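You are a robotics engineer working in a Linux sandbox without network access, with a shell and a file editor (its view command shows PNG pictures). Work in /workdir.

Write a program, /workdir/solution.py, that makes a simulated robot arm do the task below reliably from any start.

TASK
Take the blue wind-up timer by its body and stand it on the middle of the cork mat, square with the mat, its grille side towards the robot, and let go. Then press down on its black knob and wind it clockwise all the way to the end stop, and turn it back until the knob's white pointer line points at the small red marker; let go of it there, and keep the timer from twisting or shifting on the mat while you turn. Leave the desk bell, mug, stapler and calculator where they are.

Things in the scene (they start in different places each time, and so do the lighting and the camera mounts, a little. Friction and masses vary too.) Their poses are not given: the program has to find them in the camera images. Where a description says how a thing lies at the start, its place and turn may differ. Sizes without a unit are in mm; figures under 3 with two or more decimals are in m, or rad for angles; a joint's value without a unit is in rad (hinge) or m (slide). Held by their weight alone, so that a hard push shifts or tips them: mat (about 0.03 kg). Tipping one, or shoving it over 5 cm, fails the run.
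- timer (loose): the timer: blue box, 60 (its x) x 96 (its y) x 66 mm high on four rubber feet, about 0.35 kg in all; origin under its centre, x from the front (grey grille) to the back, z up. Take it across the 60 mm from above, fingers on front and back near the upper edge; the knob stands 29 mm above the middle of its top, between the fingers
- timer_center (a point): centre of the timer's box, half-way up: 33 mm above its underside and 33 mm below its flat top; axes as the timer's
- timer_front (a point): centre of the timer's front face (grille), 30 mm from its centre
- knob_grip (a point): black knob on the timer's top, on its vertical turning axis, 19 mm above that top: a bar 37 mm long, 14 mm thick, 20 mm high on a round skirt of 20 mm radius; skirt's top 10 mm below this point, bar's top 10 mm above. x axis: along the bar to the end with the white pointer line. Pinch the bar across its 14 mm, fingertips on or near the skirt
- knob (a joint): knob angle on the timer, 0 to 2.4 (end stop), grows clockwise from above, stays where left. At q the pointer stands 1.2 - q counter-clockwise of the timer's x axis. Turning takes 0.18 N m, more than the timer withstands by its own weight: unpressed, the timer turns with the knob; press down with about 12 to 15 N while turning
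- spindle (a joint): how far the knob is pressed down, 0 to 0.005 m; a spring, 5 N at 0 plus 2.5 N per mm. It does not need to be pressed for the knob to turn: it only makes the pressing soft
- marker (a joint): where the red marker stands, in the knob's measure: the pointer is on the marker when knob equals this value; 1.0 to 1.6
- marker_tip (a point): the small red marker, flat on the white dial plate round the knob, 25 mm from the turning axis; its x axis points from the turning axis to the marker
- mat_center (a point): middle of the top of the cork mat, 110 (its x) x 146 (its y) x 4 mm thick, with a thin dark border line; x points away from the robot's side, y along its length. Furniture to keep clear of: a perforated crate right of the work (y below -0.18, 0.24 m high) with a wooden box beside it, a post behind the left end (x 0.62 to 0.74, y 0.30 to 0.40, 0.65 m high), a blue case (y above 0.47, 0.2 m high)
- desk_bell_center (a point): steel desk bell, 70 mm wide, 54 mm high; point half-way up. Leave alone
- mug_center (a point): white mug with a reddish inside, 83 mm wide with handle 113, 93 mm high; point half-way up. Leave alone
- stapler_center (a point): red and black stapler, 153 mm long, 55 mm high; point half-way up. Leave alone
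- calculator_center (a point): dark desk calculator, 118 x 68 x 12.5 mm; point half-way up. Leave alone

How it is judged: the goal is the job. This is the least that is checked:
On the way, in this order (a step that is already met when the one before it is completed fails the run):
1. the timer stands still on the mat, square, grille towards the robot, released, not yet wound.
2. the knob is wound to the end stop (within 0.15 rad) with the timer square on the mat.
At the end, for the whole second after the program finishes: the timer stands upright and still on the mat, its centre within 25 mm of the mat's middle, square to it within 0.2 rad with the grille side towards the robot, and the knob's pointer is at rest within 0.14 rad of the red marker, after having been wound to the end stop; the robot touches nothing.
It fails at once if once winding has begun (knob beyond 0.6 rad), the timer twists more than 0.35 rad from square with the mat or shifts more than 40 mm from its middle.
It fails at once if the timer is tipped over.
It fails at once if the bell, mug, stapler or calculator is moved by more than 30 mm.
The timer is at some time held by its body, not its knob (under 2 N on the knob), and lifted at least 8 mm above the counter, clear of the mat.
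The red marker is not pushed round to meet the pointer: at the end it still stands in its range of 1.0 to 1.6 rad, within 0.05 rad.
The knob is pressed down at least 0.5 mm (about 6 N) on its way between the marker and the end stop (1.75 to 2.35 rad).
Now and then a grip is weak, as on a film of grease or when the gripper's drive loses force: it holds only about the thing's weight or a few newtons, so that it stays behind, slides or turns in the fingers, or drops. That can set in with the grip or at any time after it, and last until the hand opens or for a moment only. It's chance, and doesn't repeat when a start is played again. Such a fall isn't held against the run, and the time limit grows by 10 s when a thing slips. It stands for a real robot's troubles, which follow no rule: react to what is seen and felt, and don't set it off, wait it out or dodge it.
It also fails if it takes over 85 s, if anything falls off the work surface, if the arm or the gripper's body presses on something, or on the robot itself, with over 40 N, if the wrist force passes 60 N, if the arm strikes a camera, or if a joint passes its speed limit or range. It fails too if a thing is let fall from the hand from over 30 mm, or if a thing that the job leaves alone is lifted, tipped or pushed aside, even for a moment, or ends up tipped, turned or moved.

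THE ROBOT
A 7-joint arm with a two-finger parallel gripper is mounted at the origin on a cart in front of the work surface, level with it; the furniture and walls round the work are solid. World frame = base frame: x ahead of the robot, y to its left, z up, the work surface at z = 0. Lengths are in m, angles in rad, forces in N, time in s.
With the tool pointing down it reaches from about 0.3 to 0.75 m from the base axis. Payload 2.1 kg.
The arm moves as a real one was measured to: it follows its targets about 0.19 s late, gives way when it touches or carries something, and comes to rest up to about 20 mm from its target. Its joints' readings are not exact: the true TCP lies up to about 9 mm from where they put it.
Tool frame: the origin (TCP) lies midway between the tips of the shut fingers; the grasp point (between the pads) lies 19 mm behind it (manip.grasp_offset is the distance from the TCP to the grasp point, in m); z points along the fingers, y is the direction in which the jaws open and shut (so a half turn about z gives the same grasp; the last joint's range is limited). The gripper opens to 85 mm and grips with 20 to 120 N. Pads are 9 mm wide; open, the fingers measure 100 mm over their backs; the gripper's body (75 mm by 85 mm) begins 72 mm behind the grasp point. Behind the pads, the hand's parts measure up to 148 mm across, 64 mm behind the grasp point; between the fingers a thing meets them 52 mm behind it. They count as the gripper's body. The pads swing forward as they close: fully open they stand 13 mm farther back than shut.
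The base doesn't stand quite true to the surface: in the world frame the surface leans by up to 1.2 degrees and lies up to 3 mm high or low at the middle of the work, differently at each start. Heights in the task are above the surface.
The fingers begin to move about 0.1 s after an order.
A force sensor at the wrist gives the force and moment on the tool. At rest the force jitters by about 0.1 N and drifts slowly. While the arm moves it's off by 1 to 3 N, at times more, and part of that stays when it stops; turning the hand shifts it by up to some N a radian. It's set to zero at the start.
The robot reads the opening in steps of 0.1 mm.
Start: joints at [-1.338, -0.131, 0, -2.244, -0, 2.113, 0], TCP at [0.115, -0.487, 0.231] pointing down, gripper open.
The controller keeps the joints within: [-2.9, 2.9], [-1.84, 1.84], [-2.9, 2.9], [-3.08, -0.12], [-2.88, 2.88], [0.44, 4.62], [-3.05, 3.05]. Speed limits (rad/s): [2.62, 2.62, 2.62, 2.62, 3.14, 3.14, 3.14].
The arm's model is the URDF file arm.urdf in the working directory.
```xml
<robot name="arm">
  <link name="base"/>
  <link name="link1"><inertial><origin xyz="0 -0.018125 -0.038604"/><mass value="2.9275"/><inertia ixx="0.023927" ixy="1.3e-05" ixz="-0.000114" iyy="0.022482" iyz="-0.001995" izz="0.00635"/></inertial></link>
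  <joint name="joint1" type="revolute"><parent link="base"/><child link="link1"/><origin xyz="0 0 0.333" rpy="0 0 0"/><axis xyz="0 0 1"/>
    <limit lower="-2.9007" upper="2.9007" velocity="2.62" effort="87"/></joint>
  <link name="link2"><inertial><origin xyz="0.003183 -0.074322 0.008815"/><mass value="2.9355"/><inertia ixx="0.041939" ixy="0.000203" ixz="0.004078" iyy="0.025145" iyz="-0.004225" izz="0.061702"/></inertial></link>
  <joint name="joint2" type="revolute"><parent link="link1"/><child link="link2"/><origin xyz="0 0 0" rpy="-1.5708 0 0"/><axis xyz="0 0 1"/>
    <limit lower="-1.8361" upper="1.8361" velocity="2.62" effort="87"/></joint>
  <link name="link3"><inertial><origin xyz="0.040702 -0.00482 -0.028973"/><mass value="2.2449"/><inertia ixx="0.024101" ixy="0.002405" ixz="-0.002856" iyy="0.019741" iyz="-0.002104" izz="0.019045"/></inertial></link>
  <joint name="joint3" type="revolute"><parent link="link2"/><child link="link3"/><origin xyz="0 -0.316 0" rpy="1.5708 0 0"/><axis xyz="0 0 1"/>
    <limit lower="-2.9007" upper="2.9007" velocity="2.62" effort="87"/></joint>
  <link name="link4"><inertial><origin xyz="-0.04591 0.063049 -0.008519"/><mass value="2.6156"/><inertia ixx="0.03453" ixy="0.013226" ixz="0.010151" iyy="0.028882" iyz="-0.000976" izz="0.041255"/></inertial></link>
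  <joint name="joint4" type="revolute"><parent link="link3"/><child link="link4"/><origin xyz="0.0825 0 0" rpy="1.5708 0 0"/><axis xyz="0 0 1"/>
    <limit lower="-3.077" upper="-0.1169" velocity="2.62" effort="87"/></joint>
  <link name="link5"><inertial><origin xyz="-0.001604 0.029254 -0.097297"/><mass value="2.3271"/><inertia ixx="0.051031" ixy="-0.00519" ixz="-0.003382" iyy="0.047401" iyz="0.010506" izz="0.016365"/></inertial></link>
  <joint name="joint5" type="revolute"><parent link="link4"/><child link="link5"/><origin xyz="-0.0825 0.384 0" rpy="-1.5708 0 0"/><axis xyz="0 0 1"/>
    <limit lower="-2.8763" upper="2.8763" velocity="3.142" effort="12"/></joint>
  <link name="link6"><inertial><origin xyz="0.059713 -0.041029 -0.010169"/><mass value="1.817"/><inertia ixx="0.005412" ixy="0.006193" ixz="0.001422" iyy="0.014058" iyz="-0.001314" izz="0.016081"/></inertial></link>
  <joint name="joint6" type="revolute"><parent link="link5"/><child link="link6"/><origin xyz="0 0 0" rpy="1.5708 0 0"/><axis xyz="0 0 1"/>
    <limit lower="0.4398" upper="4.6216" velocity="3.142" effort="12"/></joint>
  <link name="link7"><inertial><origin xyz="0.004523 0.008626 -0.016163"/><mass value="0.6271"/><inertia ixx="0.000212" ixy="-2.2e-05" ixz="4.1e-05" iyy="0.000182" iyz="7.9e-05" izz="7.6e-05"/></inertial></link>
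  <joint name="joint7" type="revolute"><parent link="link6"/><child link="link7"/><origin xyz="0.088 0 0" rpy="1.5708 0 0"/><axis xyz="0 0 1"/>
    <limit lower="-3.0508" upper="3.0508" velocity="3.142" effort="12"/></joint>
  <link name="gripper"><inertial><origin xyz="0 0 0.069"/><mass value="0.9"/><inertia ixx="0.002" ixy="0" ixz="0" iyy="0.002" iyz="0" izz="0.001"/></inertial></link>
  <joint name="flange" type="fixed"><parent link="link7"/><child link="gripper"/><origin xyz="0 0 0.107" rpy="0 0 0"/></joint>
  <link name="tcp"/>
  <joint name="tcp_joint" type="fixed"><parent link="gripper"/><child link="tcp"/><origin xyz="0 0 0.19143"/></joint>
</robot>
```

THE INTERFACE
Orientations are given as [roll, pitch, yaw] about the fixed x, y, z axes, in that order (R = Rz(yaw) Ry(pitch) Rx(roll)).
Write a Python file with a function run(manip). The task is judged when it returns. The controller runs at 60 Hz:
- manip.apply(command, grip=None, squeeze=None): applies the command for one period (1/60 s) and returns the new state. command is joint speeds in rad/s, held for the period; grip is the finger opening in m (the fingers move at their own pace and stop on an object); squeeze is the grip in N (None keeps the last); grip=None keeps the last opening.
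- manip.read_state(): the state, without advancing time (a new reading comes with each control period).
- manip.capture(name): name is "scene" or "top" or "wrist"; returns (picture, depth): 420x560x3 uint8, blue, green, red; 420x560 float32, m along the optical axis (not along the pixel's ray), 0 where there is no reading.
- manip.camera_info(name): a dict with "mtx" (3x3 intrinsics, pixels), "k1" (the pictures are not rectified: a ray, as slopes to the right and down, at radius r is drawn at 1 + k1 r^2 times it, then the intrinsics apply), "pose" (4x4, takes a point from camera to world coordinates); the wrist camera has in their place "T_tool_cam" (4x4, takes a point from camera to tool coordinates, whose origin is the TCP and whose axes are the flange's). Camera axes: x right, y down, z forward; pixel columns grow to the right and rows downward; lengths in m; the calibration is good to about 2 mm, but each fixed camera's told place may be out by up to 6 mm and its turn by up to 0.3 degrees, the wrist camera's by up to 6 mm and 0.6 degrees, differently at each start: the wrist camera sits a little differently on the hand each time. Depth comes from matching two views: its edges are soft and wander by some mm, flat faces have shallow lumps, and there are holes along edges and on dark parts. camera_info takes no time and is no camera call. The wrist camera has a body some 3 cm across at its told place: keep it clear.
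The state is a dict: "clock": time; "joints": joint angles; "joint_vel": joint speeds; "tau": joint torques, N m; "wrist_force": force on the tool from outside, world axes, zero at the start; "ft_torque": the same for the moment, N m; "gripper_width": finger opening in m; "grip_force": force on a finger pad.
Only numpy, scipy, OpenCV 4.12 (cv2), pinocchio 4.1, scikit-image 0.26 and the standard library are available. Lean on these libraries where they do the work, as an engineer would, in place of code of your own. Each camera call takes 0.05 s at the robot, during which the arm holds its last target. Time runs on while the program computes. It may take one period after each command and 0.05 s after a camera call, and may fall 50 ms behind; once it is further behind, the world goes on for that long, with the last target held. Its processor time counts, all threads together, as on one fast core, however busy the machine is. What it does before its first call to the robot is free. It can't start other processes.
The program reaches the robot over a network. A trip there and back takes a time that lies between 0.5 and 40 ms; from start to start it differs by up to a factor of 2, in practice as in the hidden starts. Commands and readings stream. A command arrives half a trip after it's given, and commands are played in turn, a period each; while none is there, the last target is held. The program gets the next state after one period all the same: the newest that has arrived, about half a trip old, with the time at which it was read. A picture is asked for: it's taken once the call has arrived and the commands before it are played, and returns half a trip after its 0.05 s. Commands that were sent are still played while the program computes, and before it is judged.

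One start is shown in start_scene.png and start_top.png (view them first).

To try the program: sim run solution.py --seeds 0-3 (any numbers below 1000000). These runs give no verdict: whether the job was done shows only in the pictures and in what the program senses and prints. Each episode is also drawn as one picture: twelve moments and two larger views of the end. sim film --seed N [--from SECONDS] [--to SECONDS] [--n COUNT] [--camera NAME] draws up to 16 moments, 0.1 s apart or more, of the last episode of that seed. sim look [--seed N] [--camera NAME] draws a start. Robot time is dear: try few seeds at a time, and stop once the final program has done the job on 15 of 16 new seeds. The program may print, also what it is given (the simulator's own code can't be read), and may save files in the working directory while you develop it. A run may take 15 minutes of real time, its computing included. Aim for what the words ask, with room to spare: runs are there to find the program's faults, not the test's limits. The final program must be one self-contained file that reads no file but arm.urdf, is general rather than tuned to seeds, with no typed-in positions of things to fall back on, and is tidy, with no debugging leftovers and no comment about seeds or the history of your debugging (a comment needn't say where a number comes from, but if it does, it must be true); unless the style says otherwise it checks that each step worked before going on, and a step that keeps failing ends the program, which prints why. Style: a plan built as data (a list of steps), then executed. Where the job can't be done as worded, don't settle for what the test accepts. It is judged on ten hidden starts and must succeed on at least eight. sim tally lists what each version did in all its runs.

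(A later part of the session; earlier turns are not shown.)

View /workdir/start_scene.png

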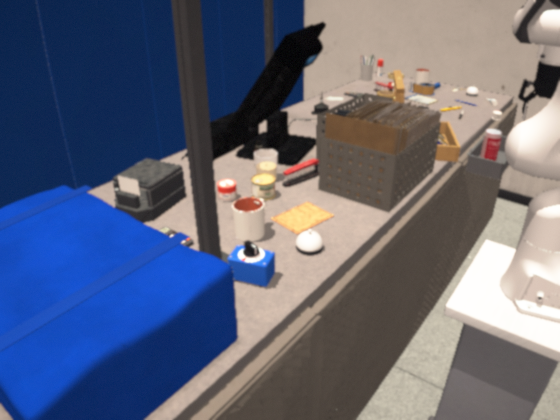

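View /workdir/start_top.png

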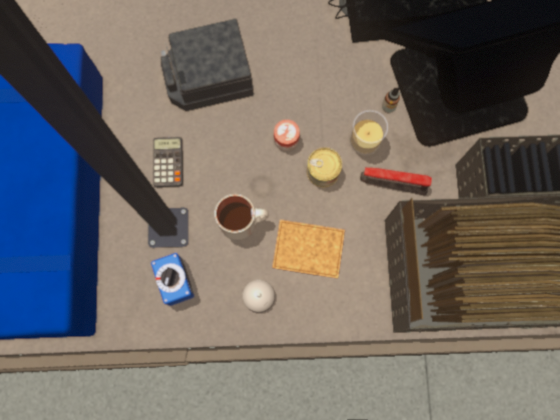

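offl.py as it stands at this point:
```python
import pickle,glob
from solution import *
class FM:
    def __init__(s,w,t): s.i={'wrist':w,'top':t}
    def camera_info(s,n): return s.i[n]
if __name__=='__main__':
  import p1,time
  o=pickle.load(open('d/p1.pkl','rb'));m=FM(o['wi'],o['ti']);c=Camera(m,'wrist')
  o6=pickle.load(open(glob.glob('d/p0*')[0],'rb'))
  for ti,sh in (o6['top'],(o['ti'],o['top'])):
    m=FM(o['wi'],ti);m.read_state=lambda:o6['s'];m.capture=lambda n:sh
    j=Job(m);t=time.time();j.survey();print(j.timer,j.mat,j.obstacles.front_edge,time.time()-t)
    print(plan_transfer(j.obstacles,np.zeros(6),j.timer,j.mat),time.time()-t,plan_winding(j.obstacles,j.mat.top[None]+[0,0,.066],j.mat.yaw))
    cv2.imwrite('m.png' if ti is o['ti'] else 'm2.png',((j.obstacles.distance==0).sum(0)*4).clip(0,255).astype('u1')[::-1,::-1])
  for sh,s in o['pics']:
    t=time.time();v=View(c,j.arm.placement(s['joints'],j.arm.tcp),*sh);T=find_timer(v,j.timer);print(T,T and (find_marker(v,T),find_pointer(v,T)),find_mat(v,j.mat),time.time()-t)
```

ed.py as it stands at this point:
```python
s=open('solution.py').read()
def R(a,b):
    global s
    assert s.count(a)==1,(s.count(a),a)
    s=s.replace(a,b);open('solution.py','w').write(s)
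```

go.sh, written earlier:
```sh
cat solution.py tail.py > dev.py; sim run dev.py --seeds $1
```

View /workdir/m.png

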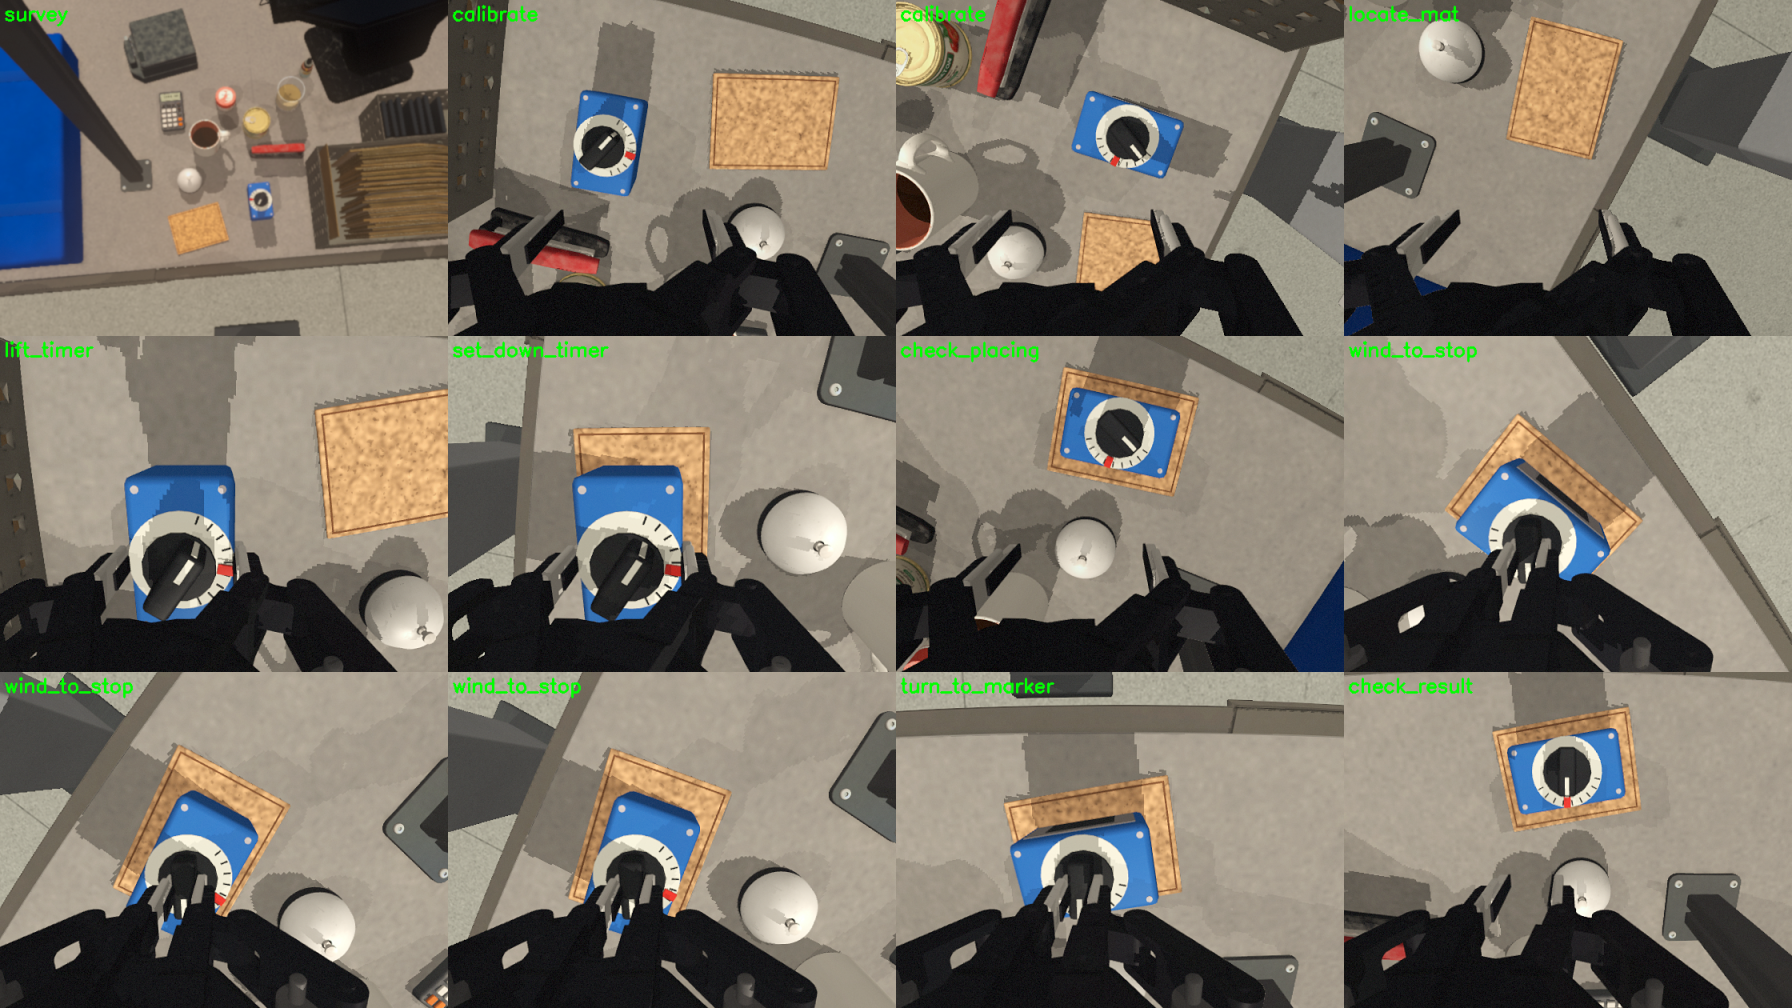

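```bash
cd /workdir; cat > re.py.txt <<'E'
from offl import *
import sys,solution
np.set_printoptions(precision=4,suppress=True,linewidth=220)
L=pickle.load(open(f'd/r_{sys.argv[1]}.pkl','rb'));c=Camera(FM(L['wi'],L['ti']),'wrist');out=[]
for n,mt,car,pic,dep,T,Mt in L['shots'][1:]:
    c.mount=pin.SE3(mt);v=View(c,pin.SE3(car),pic,dep);g=Thing(*T);t=find_timer(v,g);print(n,t and (t.top,round(t.yaw,3),find_marker(v,t),find_pointer(v,t)),find_mat(v,Thing(*Mt)))
    p,pl=v.plan_view((t or g).top,.08,.0005)
    print('    ',[(int(b.sum()),round(abs(np.mean((pl[b]-pl[b].mean())**2))/np.var(pl[b]),2).item(),round(1e3*abs(pl[b].mean()-complex(*(t or g).top[:2])),1).item()) for b in blobs(~is_blue(p),35,160)])
    q=p.copy();q[is_blue(p),1]=200;out.append(q)
out+=[0*out[0]]*(-len(out)%6);cv2.imwrite('m.png',np.vstack([np.hstack(out[i:i+6]) for i in range(0,len(out),6)]))
E
mv re.py.txt redo.py; python3 redo.py 902413
```

View /workdir/m.png

```text
calibrate (array([0.5662, 0.0029, 0.0667]), np.float64(-1.557), np.float64(1.4314443613285541), np.float64(2.570691094096716)) Thing(top=array([0.5139, 0.1789, 0.0045]), yaw=np.float64(0.18534838857089464))
     [(74, 0.03, 47.4), (72, 0.01, 47.4), (69, 0.03, 47.5), (69, 0.05, 47.4)]
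calibrate (array([0.5661, 0.0028, 0.0668]), np.float64(-1.556), np.float64(1.4125225078325254), np.float64(2.5320496920615945)) None
     [(72, 0.13, 47.3), (70, 0.1, 47.4), (70, 0.12, 47.4), (69, 0.05, 47.5)]
locate_mat None Thing(top=array([0.5148, 0.1785, 0.0063]), yaw=np.float64(0.18485691883647726))
     []
lift_timer (array([0.5636, 0.0026, 0.0889]), np.float64(1.585), np.float64(1.4266460176480158), np.float64(2.552782889197781)) None
     [(68, 0.1, 47.1), (66, 0.06, 47.1)]
set_down_timer (array([0.5147, 0.1781, 0.0921]), np.float64(0.183), np.float64(0.02019287172663711), np.float64(1.1523493668706566)) None
     [(70, 0.06, 47.1), (67, 0.04, 47.1)]
check_placing (array([0.5152, 0.1773, 0.072 ]), np.float64(0.184), np.float64(0.016795977131912918), np.float64(1.1650956633716938)) Thing(top=array([0.5145, 0.1789, 0.0057]), yaw=np.float64(0.1866894899168312))
     [(71, 0.06, 47.5), (71, 0.07, 47.4), (67, 0.1, 47.5), (66, 0.03, 47.4)]
wind_to_stop (array([0.5154, 0.178 , 0.0721]), np.float64(0.185), None, np.float64(0.8324178991828168)) Thing(top=array([0.5138, 0.1796, 0.006 ]), yaw=np.float64(0.1906387913658507))
     [(75, 0.06, 47.4), (72, 0.03, 47.4), (68, 0.09, 47.6)]
wind_to_stop (array([0.5153, 0.1782, 0.0722]), np.float64(0.186), np.float64(0.030143198017036212), np.float64(-0.9652441316999177)) Thing(top=array([0.5143, 0.1804, 0.0062]), yaw=np.float64(0.19270047752373554))
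     [(70, 0.06, 47.1), (68, 0.03, 47.2)]
wind_to_stop (array([0.5153, 0.1778, 0.0722]), np.float64(0.163), np.float64(0.002571024490142895), np.float64(-1.1148380032490834)) Thing(top=array([0.5142, 0.1799, 0.0061]), yaw=np.float64(0.16845665685630817))
     [(70, 0.08, 47.1), (68, 0.0, 47.1)]
turn_to_marker (array([0.5152, 0.1773, 0.072 ]), np.float64(0.146), None, np.float64(-0.10863000025384016)) Thing(top=array([0.5137, 0.1793, 0.006 ]), yaw=np.float64(0.14850488647019344))
     [(69, 0.03, 47.6), (68, 0.03, 47.4), (67, 0.06, 47.5)]
check_result (array([0.516 , 0.1754, 0.0718]), np.float64(0.17), np.float64(0.0009737998312922339), np.float64(0.0019263441197383273)) Thing(top=array([0.5152, 0.1772, 0.0056]), yaw=np.float64(0.1713790933232635))
     [(72, 0.05, 47.4), (71, 0.05, 47.4), (70, 0.06, 47.4), (69, 0.03, 47.5)]
```

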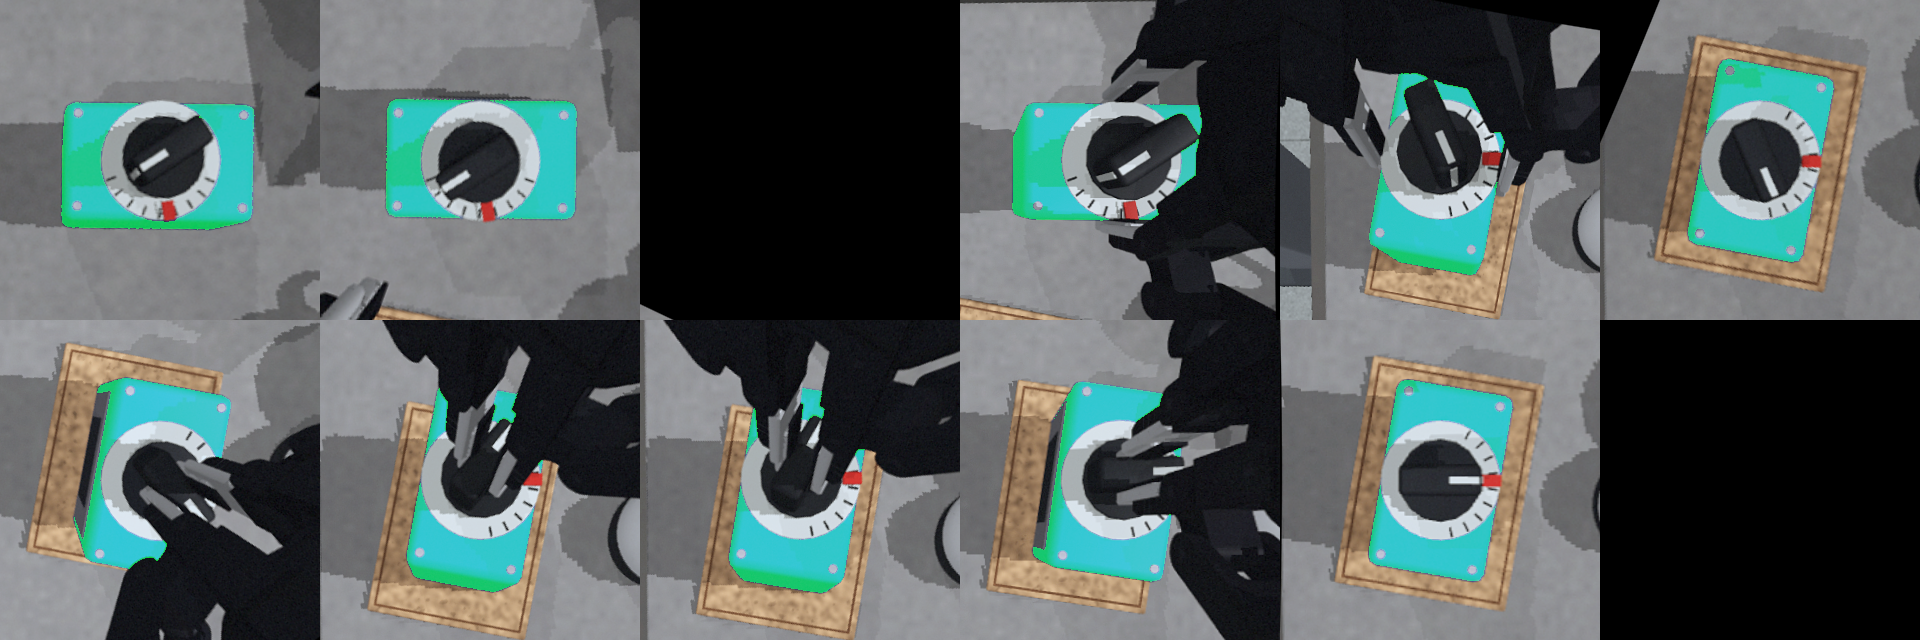

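```bash
cd /workdir; python3 - <<'E'
from ed import R
import ed
R('PRESS = 13.5','PRESS, MAX_PRESS = 14.5, 21.0    # the latter only if the timer is seen to twist\nSTROKE = 0.65                   # longest turn of the knob between two looks at the timer')
R('STOP_TORQUE = 0.13 ','STOP_TORQUE = 0.04 ')
R('(-0.023, 0.023) for y in (-0.041, 0.041)','(-0.0232, 0.0232) for y in (-0.0413, 0.0413)')
a=ed.s.index('    def turn_knob');b=ed.s.index('        elif arm.opening == 0')
R(ed.s[a:b],'''    def turn_knob(self, angle, tolerance):
        """Turn to a knob angle in strokes, looking after each that the timer has stayed as it stood."""
        arm = self.arm
        for attempt in range(8):
            rest = angle - self.held_knob()
            if abs(rest) < tolerance:
                return
            longest = STROKE if attempt or self.wound else 0.3      # a short one first, as a trial
            pose, stood = arm.pose.copy(), self.timer
            pose[3] = arm.measured()[3] - rest / np.ceil(abs(rest) / longest)
            arm.move(pose, turn_rate=0.6 / (1 + 1.5 * abs(pose[4])), watch=self.watch_knob)
            arm.wait(0.25)
            self.timer = find_timer(self.view(), stood) or stood
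            self.require_on_mat(0.025, 0.35)
            if abs(self.timer.yaw - stood.yaw) > 0.04:
                self.ramp_press(min(arm.press + 3.5, MAX_PRESS), 0.5)
        require(abs(angle - self.held_knob()) < tolerance, "the knob does not follow the hand")

    def wind_to_stop(self):
        if self.wound:
            return
        arm = self.arm
        self.turn_knob(END_STOP - 0.1, 0.04)
        torques = []
        while self.held_knob() < END_STOP + 0.025 and len(torques) * DT < 2.5:
            arm.tick(arm.pose - 0.09 * DT * np.eye(6)[3])
            self.watch_knob()
            torques.append(arm.twist_torque())
            if self.held_knob() > END_STOP - 0.01 and torques[-1] > np.median(torques) + STOP_TORQUE:
                break
        arm.stop_turning()
        self.timer = find_timer(self.view(), self.timer) or self.timer
        require(self.held_knob() > END_STOP - 0.04, "the knob did not reach its end stop")
        self.wound = True

    def turn_to_marker(self):
        self.turn_knob(self.marker, 0.025)

    def let_go(self):
        """Take the load off, stand a timer that is still in the air down, open the hand and rise."""
        arm = self.arm
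        if arm.press is not None:
            arm.stop_turning()
            self.ramp_press(1.0, 0.6)
            arm.press = None
''')
R('''    def close(self''','''    def stop_turning(self):
        """Stay at the yaw that was reached, less what is wound up in the pads."""
        pose = self.pose.copy()
        pose[3] = self.measured()[3] + np.clip(0.03 * self.twist_torque(), -0.006, 0.006)
        for step in np.linspace(self.pose, pose, 5):
            self.tick(step)
        self.wait(0.3)

    def close(self''')
E
sh go.sh 28; sh go.sh 12; sh go.sh 6
```

```text
seed 28: ran (62.1 s, 0.75 s of it while the program computed)
  peaks (forces smoothed over 0.04 s; joint_speed as a share of its limit): {'wrist_N': 16.71, 'joint_speed': 0.66}
  printed:
        plan_transfer take [ 0.5223  0.0126  0.0496  1.2871 -0.14    0.    ] off [-0.0067 -0.023  -0.0168] shift [ 0.    -0.006] mat [0.5921 0.3439 0.0073]
    lift_timer failed at 15.3 s: the timer did not come up with the hand
        find_mat NONE
        plan_transfer take [ 0.5225  0.0124  0.0496  1.2881 -0.14    0.    ] off [-0.0067 -0.023  -0.0168] shift [ 0.    -0.006] mat [0.5921 0.3439 0.0073]
        plan_path not clear
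        plan_winding lean [-0.5] gap [0.008]
    Done: knob at 1.287, marker at 1.279; the timer stands 6.2 mm from the mat's middle, 0.000 rad from square.
    key 438173 mingap (6, 'turn_to_marker') shift [-0.0058  0.0162] cam [ 0.0004 -0.0015  0.    ] F [-2.35 -0.41 13.42 -0.13] [-0.25  2.55 16.53  0.59]
seed 28 drawn, picture: /workdir/pics/film_5_28.png
1 run
seed 12: ran (47.57 s, 0.6 s of it while the program computed)
  peaks (forces smoothed over 0.04 s; joint_speed as a share of its limit): {'wrist_N': 15.89, 'joint_speed': 0.59}
  printed:
        plan_transfer take [ 0.5805  0.3315  0.0493 -1.9562  0.14    0.    ] off [ 0.      0.     -0.0168] shift [0. 0.] mat [0.5312 0.1227 0.0029]
        plan_winding lean [-0.] gap [0.1399]
    Done: knob at 1.405, marker at 1.391; the timer stands 0.2 mm from the mat's middle, 0.002 rad from square.
    key 500616 mingap (17, 'carry_timer') shift [-0.0081  0.0073] cam [ 0.001   0.0019 -0.    ] F [-1.81  0.13 13.59 -0.2 ] [ 1.21  2.07 16.25  0.29]
seed 12 drawn, picture: /workdir/pics/film_6_12.png
1 run
seed 6: ran (38.68 s, 0.57 s of it while the program computed)
  peaks (forces smoothed over 0.04 s; joint_speed as a share of its limit): {'wrist_N': 13.09, 'joint_speed': 0.65}
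  printed:
        plan_transfer take [ 0.5211  0.0792  0.0499  1.2958 -0.28    0.    ] off [ 0.      0.     -0.0163] shift [ 0.0042 -0.0042] mat [0.6601 0.2624 0.0059]
    lift_timer failed at 15.1 s: the timer did not come up with the hand
        find_mat NONE
        plan_transfer take [ 0.5224  0.0795  0.05    1.2906 -0.28    0.    ] off [ 0.      0.     -0.0163] shift [ 0.0042 -0.0042] mat [0.6601 0.2624 0.0059]
        plan_path not clear
        plan_winding lean [-0.] gap [-0.027]
    pinch_knob failed at 33.5 s: there is no room for the hand to turn the knob
        plan_winding lean [-0.] gap [-0.027]
    pinch_knob failed at 36.1 s: there is no room for the hand to turn the knob
        plan_winding lean [-0.] gap [-0.027]
    pinch_knob failed at 37.2 s: there is no room for the hand to turn the knob
    Stopping: pinch_knob keeps failing
    key 912936 mingap (4, 'lift_timer') shift [-0.0037  0.0057] cam [-0.0011  0.0038 -0.    ] F [0. 0. 0. 0.] [0. 0. 0. 0.]
seed 6 drawn, picture: /workdir/pics/film_7_6.png
1 run
```

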